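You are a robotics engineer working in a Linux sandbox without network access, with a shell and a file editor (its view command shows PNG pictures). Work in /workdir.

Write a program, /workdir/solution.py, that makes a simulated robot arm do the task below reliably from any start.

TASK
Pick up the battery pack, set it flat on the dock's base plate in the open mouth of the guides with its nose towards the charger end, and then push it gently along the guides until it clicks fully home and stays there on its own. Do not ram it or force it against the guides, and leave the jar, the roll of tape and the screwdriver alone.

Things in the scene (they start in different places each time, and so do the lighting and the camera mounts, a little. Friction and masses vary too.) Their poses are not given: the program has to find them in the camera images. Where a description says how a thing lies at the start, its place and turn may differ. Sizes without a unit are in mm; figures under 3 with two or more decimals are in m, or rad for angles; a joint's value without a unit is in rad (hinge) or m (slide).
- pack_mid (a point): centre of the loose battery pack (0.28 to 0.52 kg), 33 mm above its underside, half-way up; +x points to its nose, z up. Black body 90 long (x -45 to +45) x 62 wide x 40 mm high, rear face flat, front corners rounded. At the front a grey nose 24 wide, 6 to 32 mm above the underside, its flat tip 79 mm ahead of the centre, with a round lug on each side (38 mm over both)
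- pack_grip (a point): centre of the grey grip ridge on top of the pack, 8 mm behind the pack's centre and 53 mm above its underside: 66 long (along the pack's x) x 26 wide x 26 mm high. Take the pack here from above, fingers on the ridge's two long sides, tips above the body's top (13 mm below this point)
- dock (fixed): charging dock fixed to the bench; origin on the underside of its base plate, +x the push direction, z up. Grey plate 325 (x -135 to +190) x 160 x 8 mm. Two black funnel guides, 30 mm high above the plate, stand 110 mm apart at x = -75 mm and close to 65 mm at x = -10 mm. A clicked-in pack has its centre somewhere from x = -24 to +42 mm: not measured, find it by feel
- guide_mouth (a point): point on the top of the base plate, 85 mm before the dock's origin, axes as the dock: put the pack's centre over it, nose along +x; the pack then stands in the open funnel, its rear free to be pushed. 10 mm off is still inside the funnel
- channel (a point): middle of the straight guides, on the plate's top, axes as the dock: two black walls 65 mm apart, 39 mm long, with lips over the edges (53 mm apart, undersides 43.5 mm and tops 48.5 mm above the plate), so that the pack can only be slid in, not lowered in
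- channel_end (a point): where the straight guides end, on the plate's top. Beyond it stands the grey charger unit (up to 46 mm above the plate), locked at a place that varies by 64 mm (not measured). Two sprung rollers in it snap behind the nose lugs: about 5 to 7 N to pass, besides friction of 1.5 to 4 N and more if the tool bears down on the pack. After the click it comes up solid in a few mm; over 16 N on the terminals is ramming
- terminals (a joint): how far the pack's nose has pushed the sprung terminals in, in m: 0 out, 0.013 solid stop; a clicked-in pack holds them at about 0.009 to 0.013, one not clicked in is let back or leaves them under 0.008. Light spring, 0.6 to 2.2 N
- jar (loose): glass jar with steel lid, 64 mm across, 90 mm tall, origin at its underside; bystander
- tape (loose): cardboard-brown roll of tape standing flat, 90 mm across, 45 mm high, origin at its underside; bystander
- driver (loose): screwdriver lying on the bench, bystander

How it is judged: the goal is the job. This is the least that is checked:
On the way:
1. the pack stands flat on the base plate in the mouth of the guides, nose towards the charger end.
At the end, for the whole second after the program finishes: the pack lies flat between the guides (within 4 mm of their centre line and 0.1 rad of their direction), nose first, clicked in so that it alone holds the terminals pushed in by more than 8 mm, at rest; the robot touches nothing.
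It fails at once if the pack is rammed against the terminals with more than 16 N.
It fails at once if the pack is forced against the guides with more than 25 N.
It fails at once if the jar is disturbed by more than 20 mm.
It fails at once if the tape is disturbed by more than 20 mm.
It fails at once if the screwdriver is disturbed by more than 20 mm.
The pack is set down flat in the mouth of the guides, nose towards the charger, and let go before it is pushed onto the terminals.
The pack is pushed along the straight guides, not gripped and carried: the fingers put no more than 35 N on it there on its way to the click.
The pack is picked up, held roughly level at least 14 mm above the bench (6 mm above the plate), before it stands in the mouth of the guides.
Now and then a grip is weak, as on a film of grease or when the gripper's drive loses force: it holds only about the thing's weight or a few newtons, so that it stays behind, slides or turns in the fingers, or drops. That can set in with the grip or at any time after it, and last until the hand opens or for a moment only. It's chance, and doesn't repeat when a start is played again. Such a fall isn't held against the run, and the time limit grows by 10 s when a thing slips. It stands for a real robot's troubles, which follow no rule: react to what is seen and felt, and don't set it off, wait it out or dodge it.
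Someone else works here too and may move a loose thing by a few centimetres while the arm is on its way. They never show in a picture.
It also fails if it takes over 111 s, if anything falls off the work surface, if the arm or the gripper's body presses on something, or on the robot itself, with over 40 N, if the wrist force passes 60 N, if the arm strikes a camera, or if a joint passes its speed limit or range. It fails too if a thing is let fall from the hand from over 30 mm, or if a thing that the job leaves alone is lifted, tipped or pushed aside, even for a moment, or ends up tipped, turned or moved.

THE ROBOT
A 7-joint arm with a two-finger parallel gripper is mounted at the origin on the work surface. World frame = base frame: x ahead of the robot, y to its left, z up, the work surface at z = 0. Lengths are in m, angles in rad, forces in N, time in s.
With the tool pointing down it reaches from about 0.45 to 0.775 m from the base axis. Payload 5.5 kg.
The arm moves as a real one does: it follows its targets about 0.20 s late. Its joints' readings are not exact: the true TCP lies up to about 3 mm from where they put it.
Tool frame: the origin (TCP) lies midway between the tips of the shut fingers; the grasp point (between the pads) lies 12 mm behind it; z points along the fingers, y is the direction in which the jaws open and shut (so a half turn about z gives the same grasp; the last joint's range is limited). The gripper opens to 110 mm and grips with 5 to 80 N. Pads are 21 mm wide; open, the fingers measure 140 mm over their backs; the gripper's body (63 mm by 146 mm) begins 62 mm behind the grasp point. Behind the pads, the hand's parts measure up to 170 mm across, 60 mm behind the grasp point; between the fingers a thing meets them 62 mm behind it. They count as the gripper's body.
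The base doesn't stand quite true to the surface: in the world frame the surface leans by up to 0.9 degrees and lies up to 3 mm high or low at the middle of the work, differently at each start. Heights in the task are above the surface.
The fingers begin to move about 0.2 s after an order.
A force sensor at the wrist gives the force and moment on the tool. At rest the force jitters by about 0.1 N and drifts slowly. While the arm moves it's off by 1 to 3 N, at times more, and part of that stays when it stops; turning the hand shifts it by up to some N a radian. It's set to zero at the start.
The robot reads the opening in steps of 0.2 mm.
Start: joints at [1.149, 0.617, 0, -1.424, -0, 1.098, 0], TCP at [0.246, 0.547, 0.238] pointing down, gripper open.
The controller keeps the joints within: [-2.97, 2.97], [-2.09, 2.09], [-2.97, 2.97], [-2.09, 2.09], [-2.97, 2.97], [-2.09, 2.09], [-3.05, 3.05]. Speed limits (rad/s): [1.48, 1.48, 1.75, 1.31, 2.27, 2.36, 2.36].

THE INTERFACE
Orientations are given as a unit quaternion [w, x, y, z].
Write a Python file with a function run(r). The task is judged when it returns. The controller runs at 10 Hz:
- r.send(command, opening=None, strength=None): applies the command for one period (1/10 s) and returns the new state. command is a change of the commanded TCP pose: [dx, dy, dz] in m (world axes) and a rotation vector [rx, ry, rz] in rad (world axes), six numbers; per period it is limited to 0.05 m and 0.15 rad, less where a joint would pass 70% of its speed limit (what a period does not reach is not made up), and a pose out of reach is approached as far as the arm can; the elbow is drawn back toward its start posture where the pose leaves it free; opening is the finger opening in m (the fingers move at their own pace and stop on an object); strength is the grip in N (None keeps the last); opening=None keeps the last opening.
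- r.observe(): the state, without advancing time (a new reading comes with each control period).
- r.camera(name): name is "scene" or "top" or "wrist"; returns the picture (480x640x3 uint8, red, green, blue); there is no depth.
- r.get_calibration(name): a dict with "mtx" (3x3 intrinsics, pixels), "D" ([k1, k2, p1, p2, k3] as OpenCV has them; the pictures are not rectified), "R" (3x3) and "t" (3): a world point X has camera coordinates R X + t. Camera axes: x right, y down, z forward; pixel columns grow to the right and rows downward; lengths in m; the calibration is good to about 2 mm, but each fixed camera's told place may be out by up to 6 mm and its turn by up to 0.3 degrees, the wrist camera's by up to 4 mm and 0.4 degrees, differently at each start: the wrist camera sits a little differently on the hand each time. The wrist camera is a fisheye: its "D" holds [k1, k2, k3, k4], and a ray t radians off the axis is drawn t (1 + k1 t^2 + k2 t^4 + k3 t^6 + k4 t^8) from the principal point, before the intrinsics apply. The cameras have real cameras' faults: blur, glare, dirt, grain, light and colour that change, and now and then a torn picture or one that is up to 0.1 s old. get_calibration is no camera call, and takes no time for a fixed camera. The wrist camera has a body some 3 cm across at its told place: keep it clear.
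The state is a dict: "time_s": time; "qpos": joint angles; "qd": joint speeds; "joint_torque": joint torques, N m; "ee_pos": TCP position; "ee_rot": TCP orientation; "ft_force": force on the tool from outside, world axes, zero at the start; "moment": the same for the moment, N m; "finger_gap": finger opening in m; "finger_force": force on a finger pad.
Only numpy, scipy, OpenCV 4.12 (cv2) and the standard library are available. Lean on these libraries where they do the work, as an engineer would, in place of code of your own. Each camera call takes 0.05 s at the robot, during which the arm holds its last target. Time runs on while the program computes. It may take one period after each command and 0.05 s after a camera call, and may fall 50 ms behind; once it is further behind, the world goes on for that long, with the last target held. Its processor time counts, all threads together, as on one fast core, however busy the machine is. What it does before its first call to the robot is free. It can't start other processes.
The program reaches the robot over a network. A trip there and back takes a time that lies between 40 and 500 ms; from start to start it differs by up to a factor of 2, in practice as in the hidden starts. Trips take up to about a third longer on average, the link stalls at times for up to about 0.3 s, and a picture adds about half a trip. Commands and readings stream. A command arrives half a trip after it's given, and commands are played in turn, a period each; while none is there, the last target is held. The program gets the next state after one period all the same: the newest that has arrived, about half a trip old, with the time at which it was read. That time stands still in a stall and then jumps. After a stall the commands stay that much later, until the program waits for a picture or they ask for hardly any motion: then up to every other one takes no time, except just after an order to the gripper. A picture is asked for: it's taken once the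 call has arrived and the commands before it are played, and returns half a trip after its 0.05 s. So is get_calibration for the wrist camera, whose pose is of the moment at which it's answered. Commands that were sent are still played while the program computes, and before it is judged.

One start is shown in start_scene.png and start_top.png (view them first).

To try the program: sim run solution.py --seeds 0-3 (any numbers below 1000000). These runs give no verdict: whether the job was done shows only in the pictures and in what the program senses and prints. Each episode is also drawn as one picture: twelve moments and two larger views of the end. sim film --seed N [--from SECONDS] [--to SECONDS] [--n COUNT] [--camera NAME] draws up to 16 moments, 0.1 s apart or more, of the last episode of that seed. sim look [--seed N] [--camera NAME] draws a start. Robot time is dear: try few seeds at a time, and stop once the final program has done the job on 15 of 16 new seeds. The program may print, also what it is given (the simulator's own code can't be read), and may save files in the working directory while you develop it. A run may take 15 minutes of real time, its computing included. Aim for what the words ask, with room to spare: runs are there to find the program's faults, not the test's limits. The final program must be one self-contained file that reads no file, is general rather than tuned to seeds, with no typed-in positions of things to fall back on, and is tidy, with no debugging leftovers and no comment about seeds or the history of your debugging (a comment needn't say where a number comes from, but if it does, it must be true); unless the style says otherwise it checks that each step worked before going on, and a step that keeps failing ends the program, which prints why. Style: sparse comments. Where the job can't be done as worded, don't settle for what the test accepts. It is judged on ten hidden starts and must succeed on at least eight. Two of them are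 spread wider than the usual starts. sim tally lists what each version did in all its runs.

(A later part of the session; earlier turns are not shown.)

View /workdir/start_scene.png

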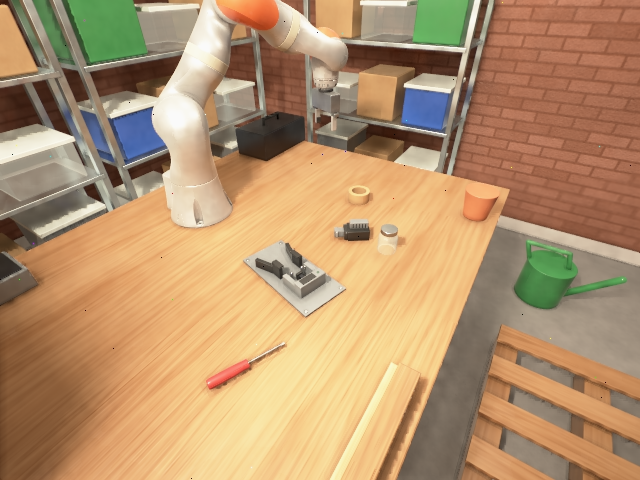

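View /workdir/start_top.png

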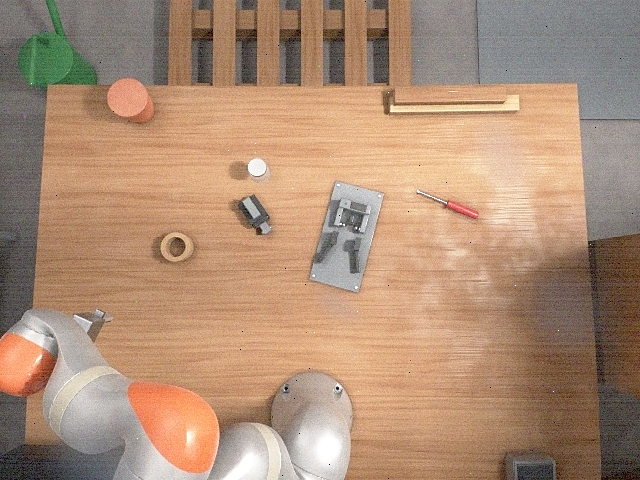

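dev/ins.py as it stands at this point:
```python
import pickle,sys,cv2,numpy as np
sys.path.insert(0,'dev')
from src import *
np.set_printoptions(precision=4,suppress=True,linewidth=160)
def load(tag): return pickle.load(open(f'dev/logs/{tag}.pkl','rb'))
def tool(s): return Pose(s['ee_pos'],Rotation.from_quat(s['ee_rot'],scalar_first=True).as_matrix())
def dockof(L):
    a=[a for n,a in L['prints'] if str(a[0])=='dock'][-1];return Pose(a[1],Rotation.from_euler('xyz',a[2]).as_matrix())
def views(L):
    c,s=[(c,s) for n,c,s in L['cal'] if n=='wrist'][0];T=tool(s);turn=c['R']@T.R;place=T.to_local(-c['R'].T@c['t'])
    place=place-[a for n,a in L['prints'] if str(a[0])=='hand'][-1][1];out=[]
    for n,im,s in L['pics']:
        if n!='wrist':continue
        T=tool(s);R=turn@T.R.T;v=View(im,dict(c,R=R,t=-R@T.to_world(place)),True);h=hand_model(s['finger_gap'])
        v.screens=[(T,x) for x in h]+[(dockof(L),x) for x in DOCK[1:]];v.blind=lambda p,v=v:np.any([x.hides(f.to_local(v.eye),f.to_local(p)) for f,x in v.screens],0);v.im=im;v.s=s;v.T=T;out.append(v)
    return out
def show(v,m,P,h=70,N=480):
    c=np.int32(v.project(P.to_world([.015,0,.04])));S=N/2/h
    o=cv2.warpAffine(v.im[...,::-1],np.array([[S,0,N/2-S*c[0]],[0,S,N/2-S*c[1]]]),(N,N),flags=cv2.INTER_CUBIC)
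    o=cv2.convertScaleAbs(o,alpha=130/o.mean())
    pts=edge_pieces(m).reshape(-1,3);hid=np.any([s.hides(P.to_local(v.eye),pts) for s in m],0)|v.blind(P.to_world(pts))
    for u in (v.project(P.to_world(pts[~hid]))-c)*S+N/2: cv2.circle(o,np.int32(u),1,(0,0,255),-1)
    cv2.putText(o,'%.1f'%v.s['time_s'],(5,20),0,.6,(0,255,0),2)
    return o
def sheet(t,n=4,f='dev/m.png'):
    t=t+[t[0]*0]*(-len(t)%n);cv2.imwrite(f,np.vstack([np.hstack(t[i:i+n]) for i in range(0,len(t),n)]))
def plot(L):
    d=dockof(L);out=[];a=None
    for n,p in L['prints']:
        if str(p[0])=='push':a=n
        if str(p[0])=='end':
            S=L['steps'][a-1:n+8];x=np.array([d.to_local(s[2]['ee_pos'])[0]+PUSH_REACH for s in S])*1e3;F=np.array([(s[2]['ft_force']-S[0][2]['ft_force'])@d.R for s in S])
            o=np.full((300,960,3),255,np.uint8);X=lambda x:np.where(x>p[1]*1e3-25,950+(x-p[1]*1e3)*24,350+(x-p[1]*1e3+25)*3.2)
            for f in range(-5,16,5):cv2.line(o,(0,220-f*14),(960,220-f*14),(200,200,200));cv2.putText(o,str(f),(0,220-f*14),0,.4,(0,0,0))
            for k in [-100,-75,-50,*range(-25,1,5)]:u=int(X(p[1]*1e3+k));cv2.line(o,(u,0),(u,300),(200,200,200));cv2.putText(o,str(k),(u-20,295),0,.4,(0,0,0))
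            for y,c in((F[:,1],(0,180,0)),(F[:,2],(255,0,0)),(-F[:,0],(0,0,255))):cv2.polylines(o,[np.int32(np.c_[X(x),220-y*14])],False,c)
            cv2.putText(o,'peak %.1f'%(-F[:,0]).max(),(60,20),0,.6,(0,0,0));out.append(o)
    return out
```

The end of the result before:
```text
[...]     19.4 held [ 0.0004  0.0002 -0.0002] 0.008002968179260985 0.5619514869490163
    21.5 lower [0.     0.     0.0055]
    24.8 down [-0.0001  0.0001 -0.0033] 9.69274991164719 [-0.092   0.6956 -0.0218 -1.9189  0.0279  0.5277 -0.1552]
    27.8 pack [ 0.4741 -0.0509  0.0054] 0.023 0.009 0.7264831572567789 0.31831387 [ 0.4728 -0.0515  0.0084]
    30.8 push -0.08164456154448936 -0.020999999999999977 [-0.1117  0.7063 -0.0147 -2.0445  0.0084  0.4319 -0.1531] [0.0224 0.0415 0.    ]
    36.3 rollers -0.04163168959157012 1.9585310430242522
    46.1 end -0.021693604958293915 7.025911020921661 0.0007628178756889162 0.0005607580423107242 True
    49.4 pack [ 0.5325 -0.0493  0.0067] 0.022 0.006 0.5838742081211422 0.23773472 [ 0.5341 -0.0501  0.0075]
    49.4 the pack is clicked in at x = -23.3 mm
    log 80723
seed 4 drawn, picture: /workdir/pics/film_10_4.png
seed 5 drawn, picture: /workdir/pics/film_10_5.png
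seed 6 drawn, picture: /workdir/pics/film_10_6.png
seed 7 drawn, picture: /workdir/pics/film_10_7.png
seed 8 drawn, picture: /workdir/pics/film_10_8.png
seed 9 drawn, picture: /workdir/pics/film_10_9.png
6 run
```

```bash
cd /workdir; sed -i "s/tag = .*/tag = '%05d' % (int(L['pics'][0][1].astype(np.int64).sum()) % 100000)/" dev/logger.py; cat > dev/t7.py <<'E'
from ins import *
L=load('80707')
for c,o,s in L['steps'][-22:]:print(o,s['time_s'],s['ee_pos'],s['finger_gap'],round(s['finger_force'],1),s['ft_force'])
t=[];g=[]
for tag in('80713','80707','80723','80710'):
    L=load(tag);V=views(L);d=dockof(L);g+=plot(L)
    pk=[a for n,a in L['prints'] if str(a[0]) in('pack','held')]
    if tag=='80713':t.append(show(V[1],DOCK,d,120))
    for v,a in zip(V[2:],pk):
        P=Pose(v.T.to_world(-DOWN@GRIP),v.T.R@DOWN) if a[0]=='held' else Pose(a[1],rot_z(a[2]))
        t.append(show(v,PACK,P))
for tag in('80715','80702'):g+=plot(load(tag))
sheet(t[:16]);sheet(g,2,'dev/g.png')
E
python3 dev/t7.py; sim film --seed 7 --from 14 --to 17 --n 8 --camera wrist
```

View /workdir/dev/m.png

View /workdir/dev/g.png

View /workdir/pics/film_10_7.png

```text
picture: /workdir/pics/part_0_7.png
Traceback (most recent call last):
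  File "/workdir/dev/t7.py", line 2, in <module>
    L=load('80707')
  File "/workdir/dev/ins.py", line 5, in load
    def load(tag): return pickle.load(open(f'dev/logs/{tag}.pkl','rb'))
                          ~~~~~~~~~~~^^^^^^^^^^^^^^^^^^^^^^^^^^^^^^^^^^
ModuleNotFoundError: No module named 'program'
```

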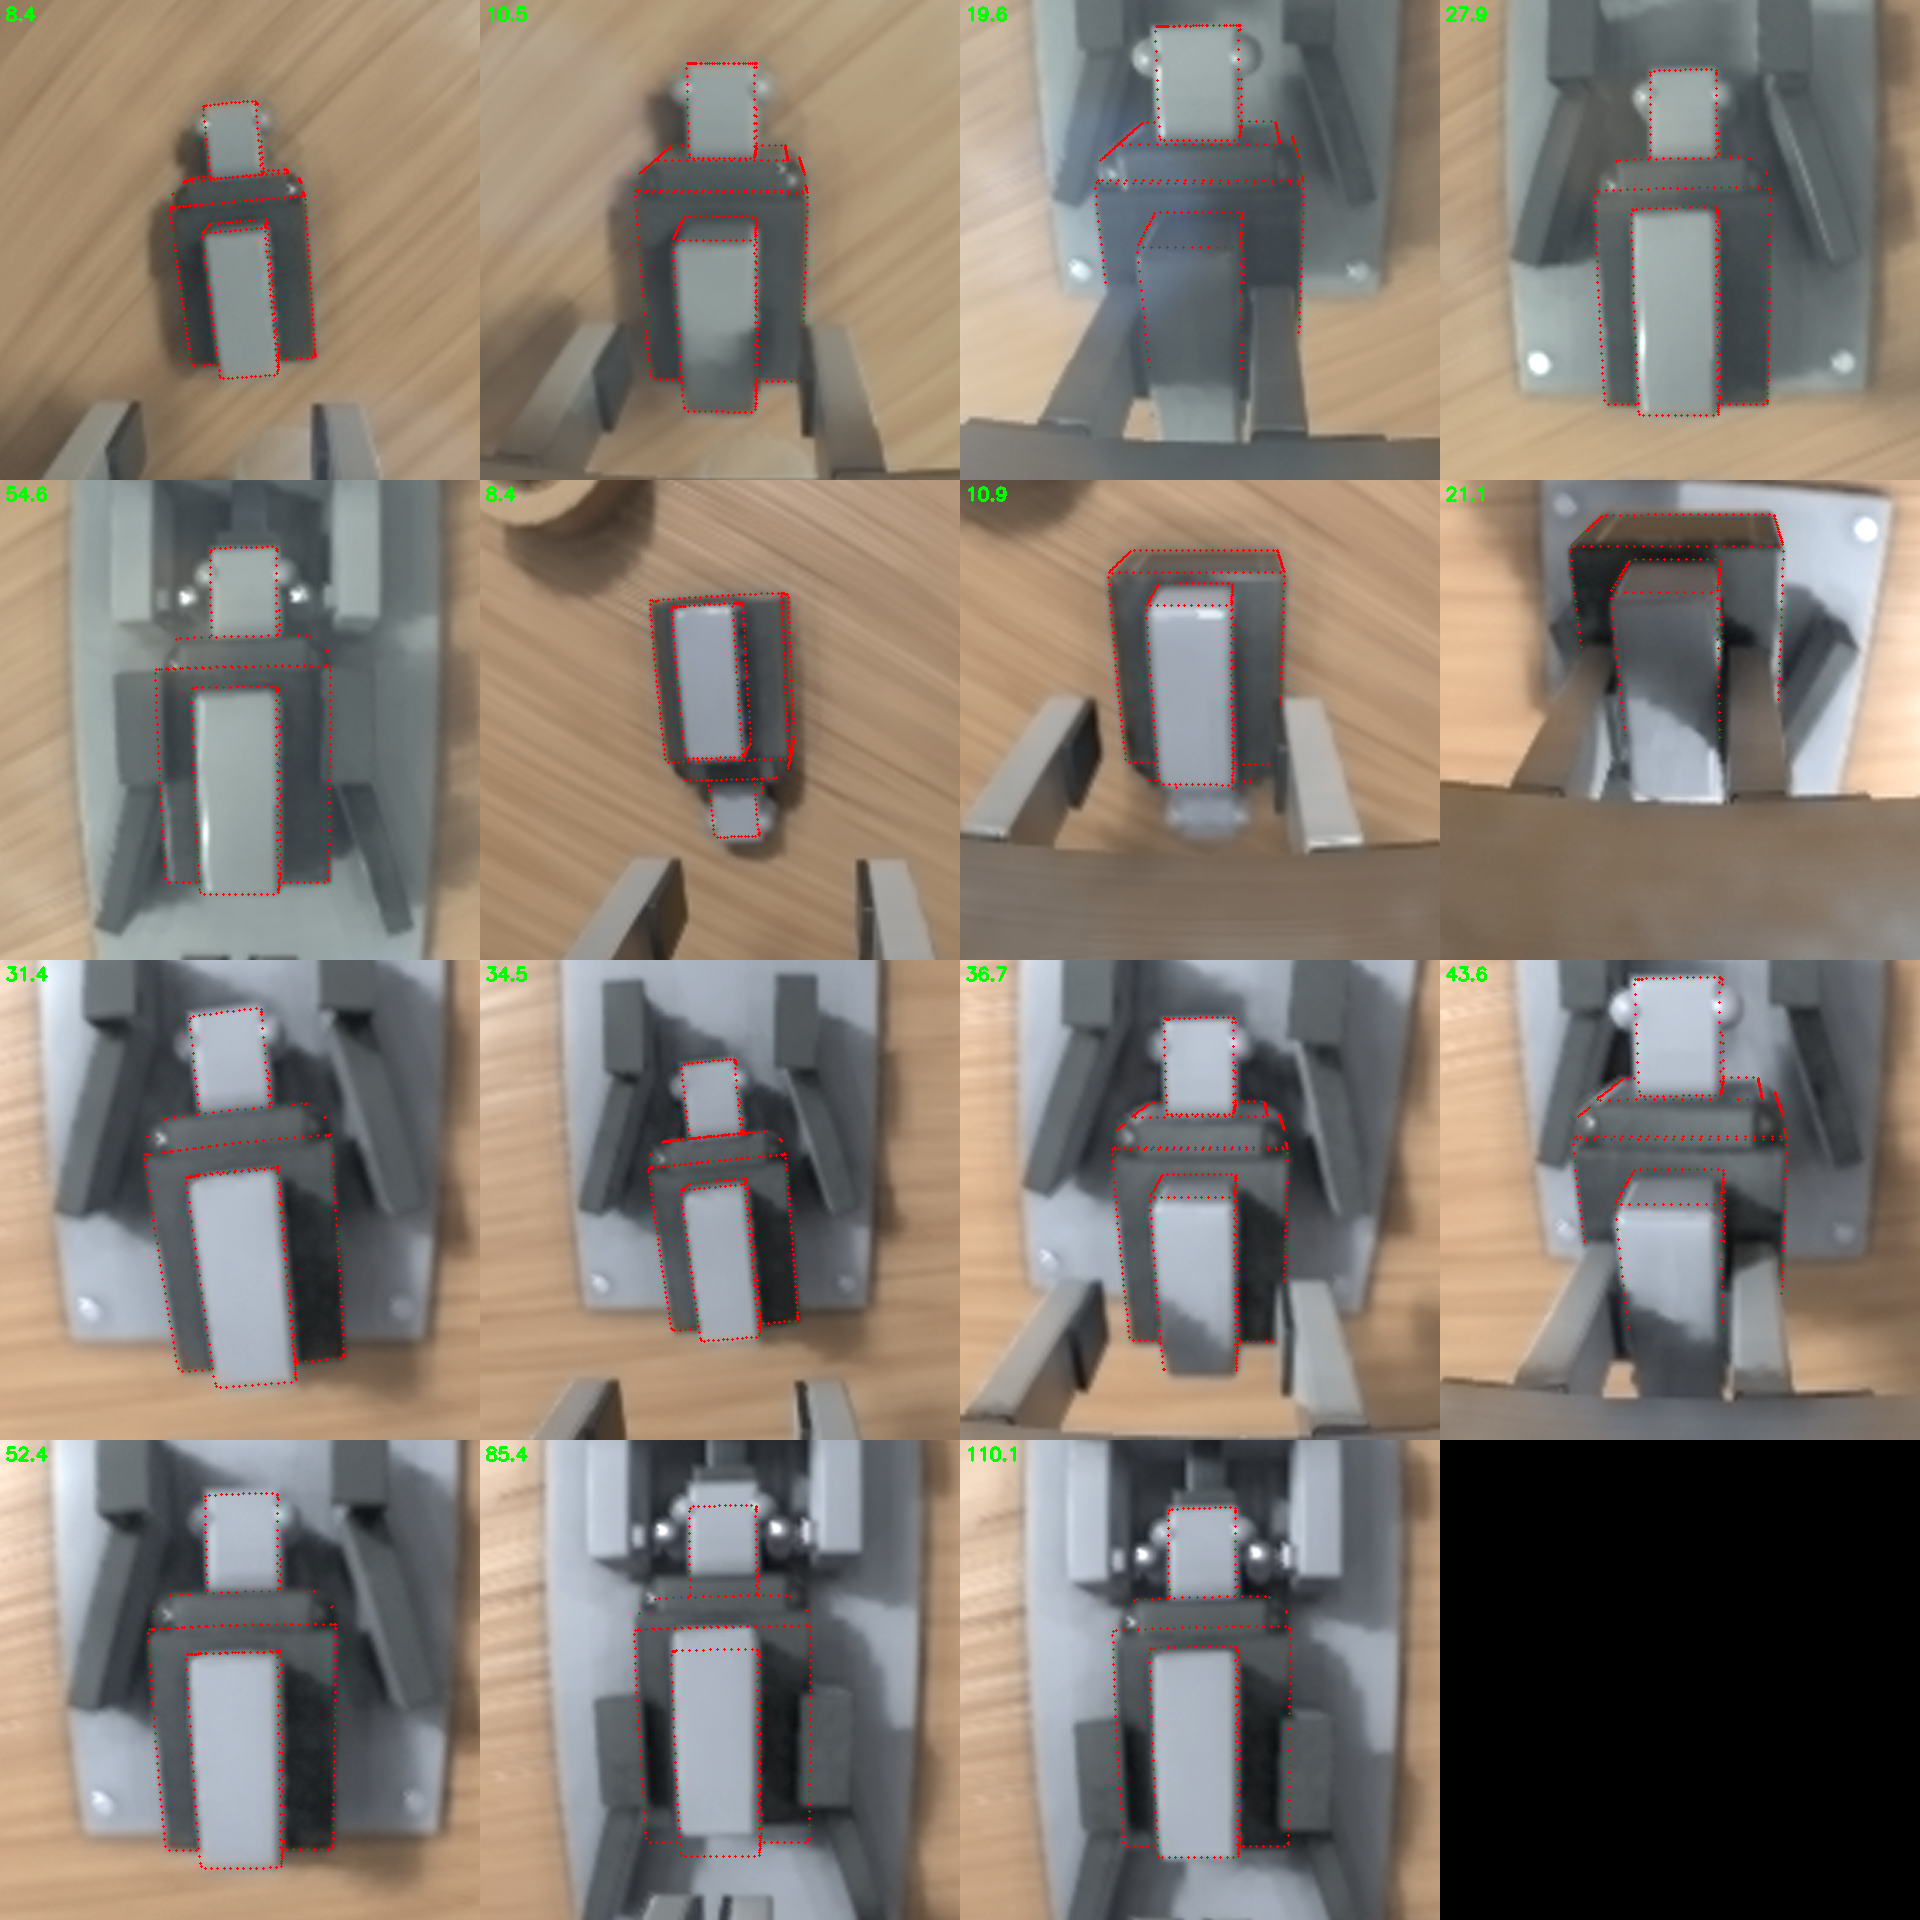

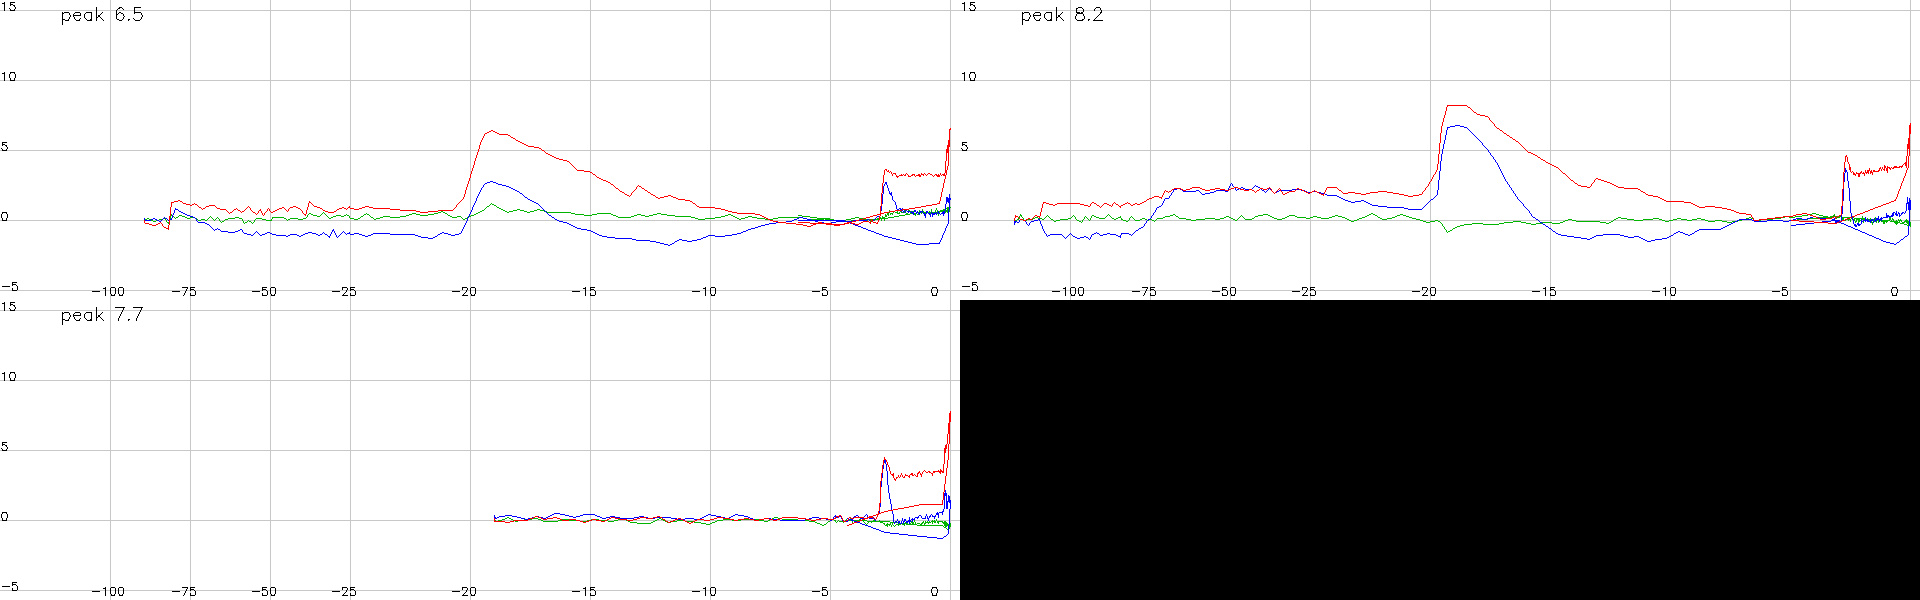

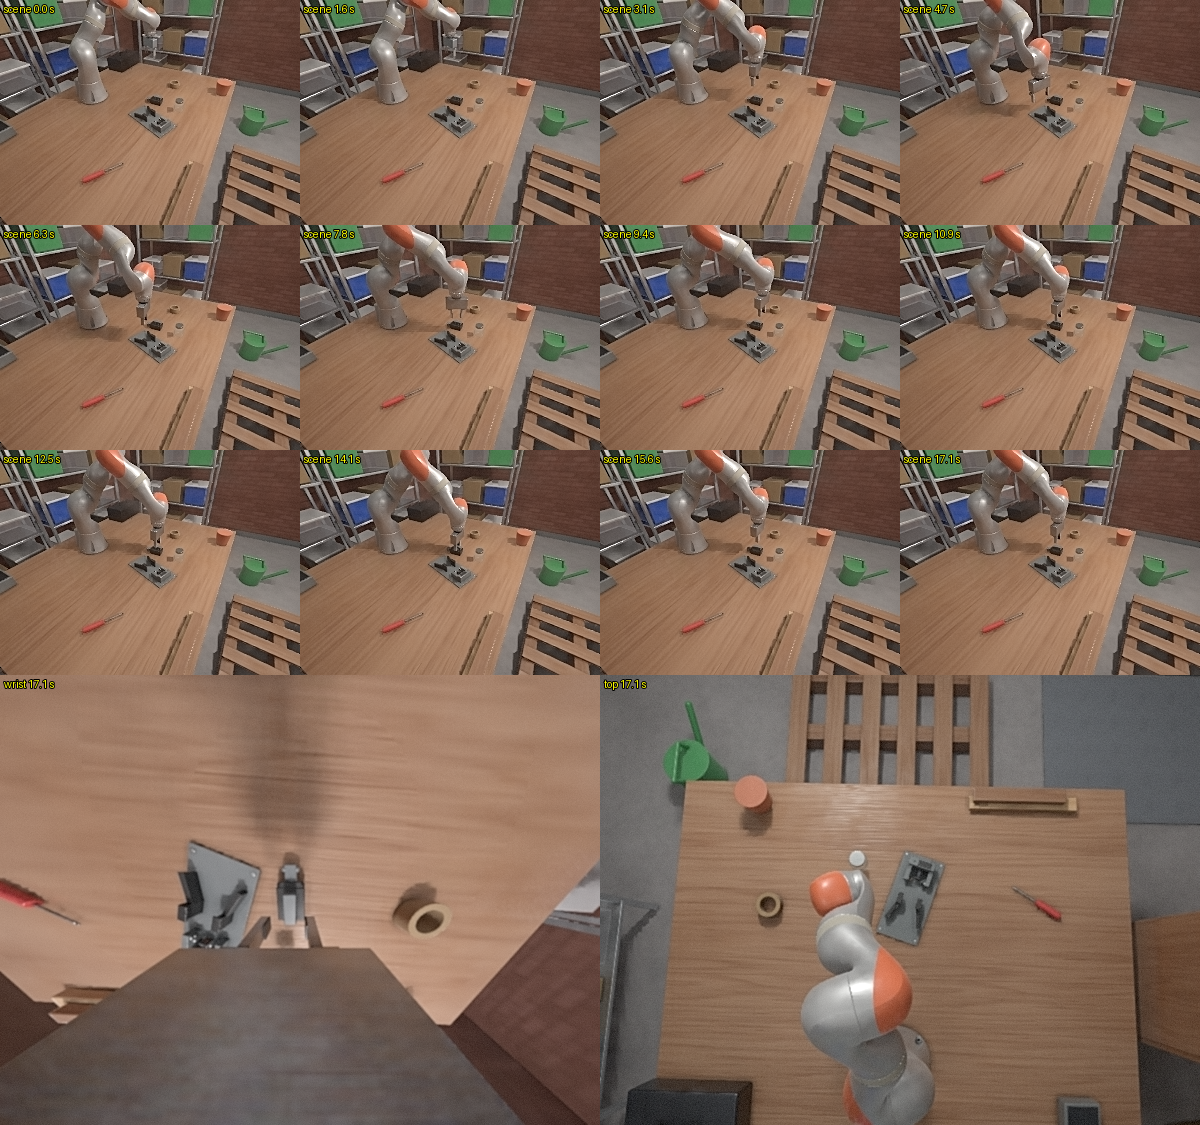

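```bash
cd /workdir; sed -i "s/^from src import \*/from src import *\nimport src;sys.modules['program']=src/" dev/ins.py; python3 dev/t7.py
```

View /workdir/dev/m.png

View /workdir/dev/g.png

```text
None 13.5167 [0.5239 0.1662 0.0512] 0.051982 0.0 [-2.2045 -0.1133 -0.0988]
None 13.6333 [0.5238 0.1663 0.0495] 0.051982 0.0 [-2.0316 -0.0852 -0.0686]
None 13.7333 [0.5238 0.1663 0.0488] 0.051982 0.0 [-2.1964 -0.1095 -0.0945]
0 13.825 [0.5239 0.1663 0.0485] 0.051982 0.0 [-1.9781  0.0529 -0.2098]
None 13.925 [0.5239 0.1663 0.0483] 0.051982 0.0 [-2.0264 -0.0855 -0.0697]
None 14.025 [0.5239 0.1663 0.0483] 0.051982 0.0 [-1.9815  0.4045  0.0026]
None 14.1333 [0.5239 0.1663 0.0483] 0.051982 0.0 [-2.0233 -0.0943  0.0692]
None 14.2333 [0.5239 0.1663 0.0483] 0.02607 7.8 [-0.9327 -8.3492  9.19  ]
None 14.325 [0.5239 0.1663 0.0483] 0.025911999999999998 40.0 [-2.4513 -0.2231  2.0208]
None 14.4333 [0.5239 0.1663 0.0483] 0.025911999999999998 40.0 [-1.6212  0.2756  1.3446]
None 14.525 [0.5239 0.1663 0.0483] 0.025911999999999998 8.8 [-1.9338 -0.0062  0.3943]
None 14.6333 [0.5239 0.1663 0.0483] 0.025911999999999998 8.5 [-1.8312 -0.2087  0.5761]
None 14.725 [0.5238 0.1663 0.0484] 0.025911999999999998 8.5 [-1.9948  0.4462 -0.873 ]
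None 14.8333 [0.5238 0.1663 0.0496] 0.025911999999999998 8.5 [-1.9923  0.3315 -1.4877]
None 14.925 [0.5238 0.1663 0.0521] 0.025911999999999998 8.5 [-2.1521  0.3044 -1.0066]
None 15.0333 [0.5238 0.1663 0.0573] 0.025911999999999998 8.5 [-2.1763 -0.5494 -1.3817]
None 15.125 [0.5238 0.1663 0.0637] 0.025911999999999998 8.5 [-1.7374 -0.1495 -1.275 ]
None 15.2167 [0.5239 0.1663 0.0718] 0.019275999999999998 0.0 [-1.6799  0.777  -0.0686]
0.052000000000000005 15.3333 [0.524  0.1663 0.0837] 0.0015799999999999998 0.0 [-2.0096 -0.1288 -0.2245]
None 15.4333 [0.524  0.1663 0.0945] 0.000474 0.0 [-1.9756  0.6946 -0.2156]
None 15.5333 [0.5241 0.1664 0.1047] 0.000474 0.0 [-2.4469  0.0719  0.6204]
None 15.6333 [0.5241 0.1664 0.1107] 0.000474 0.0 [-2.1517 -0.2662  0.4966]
```

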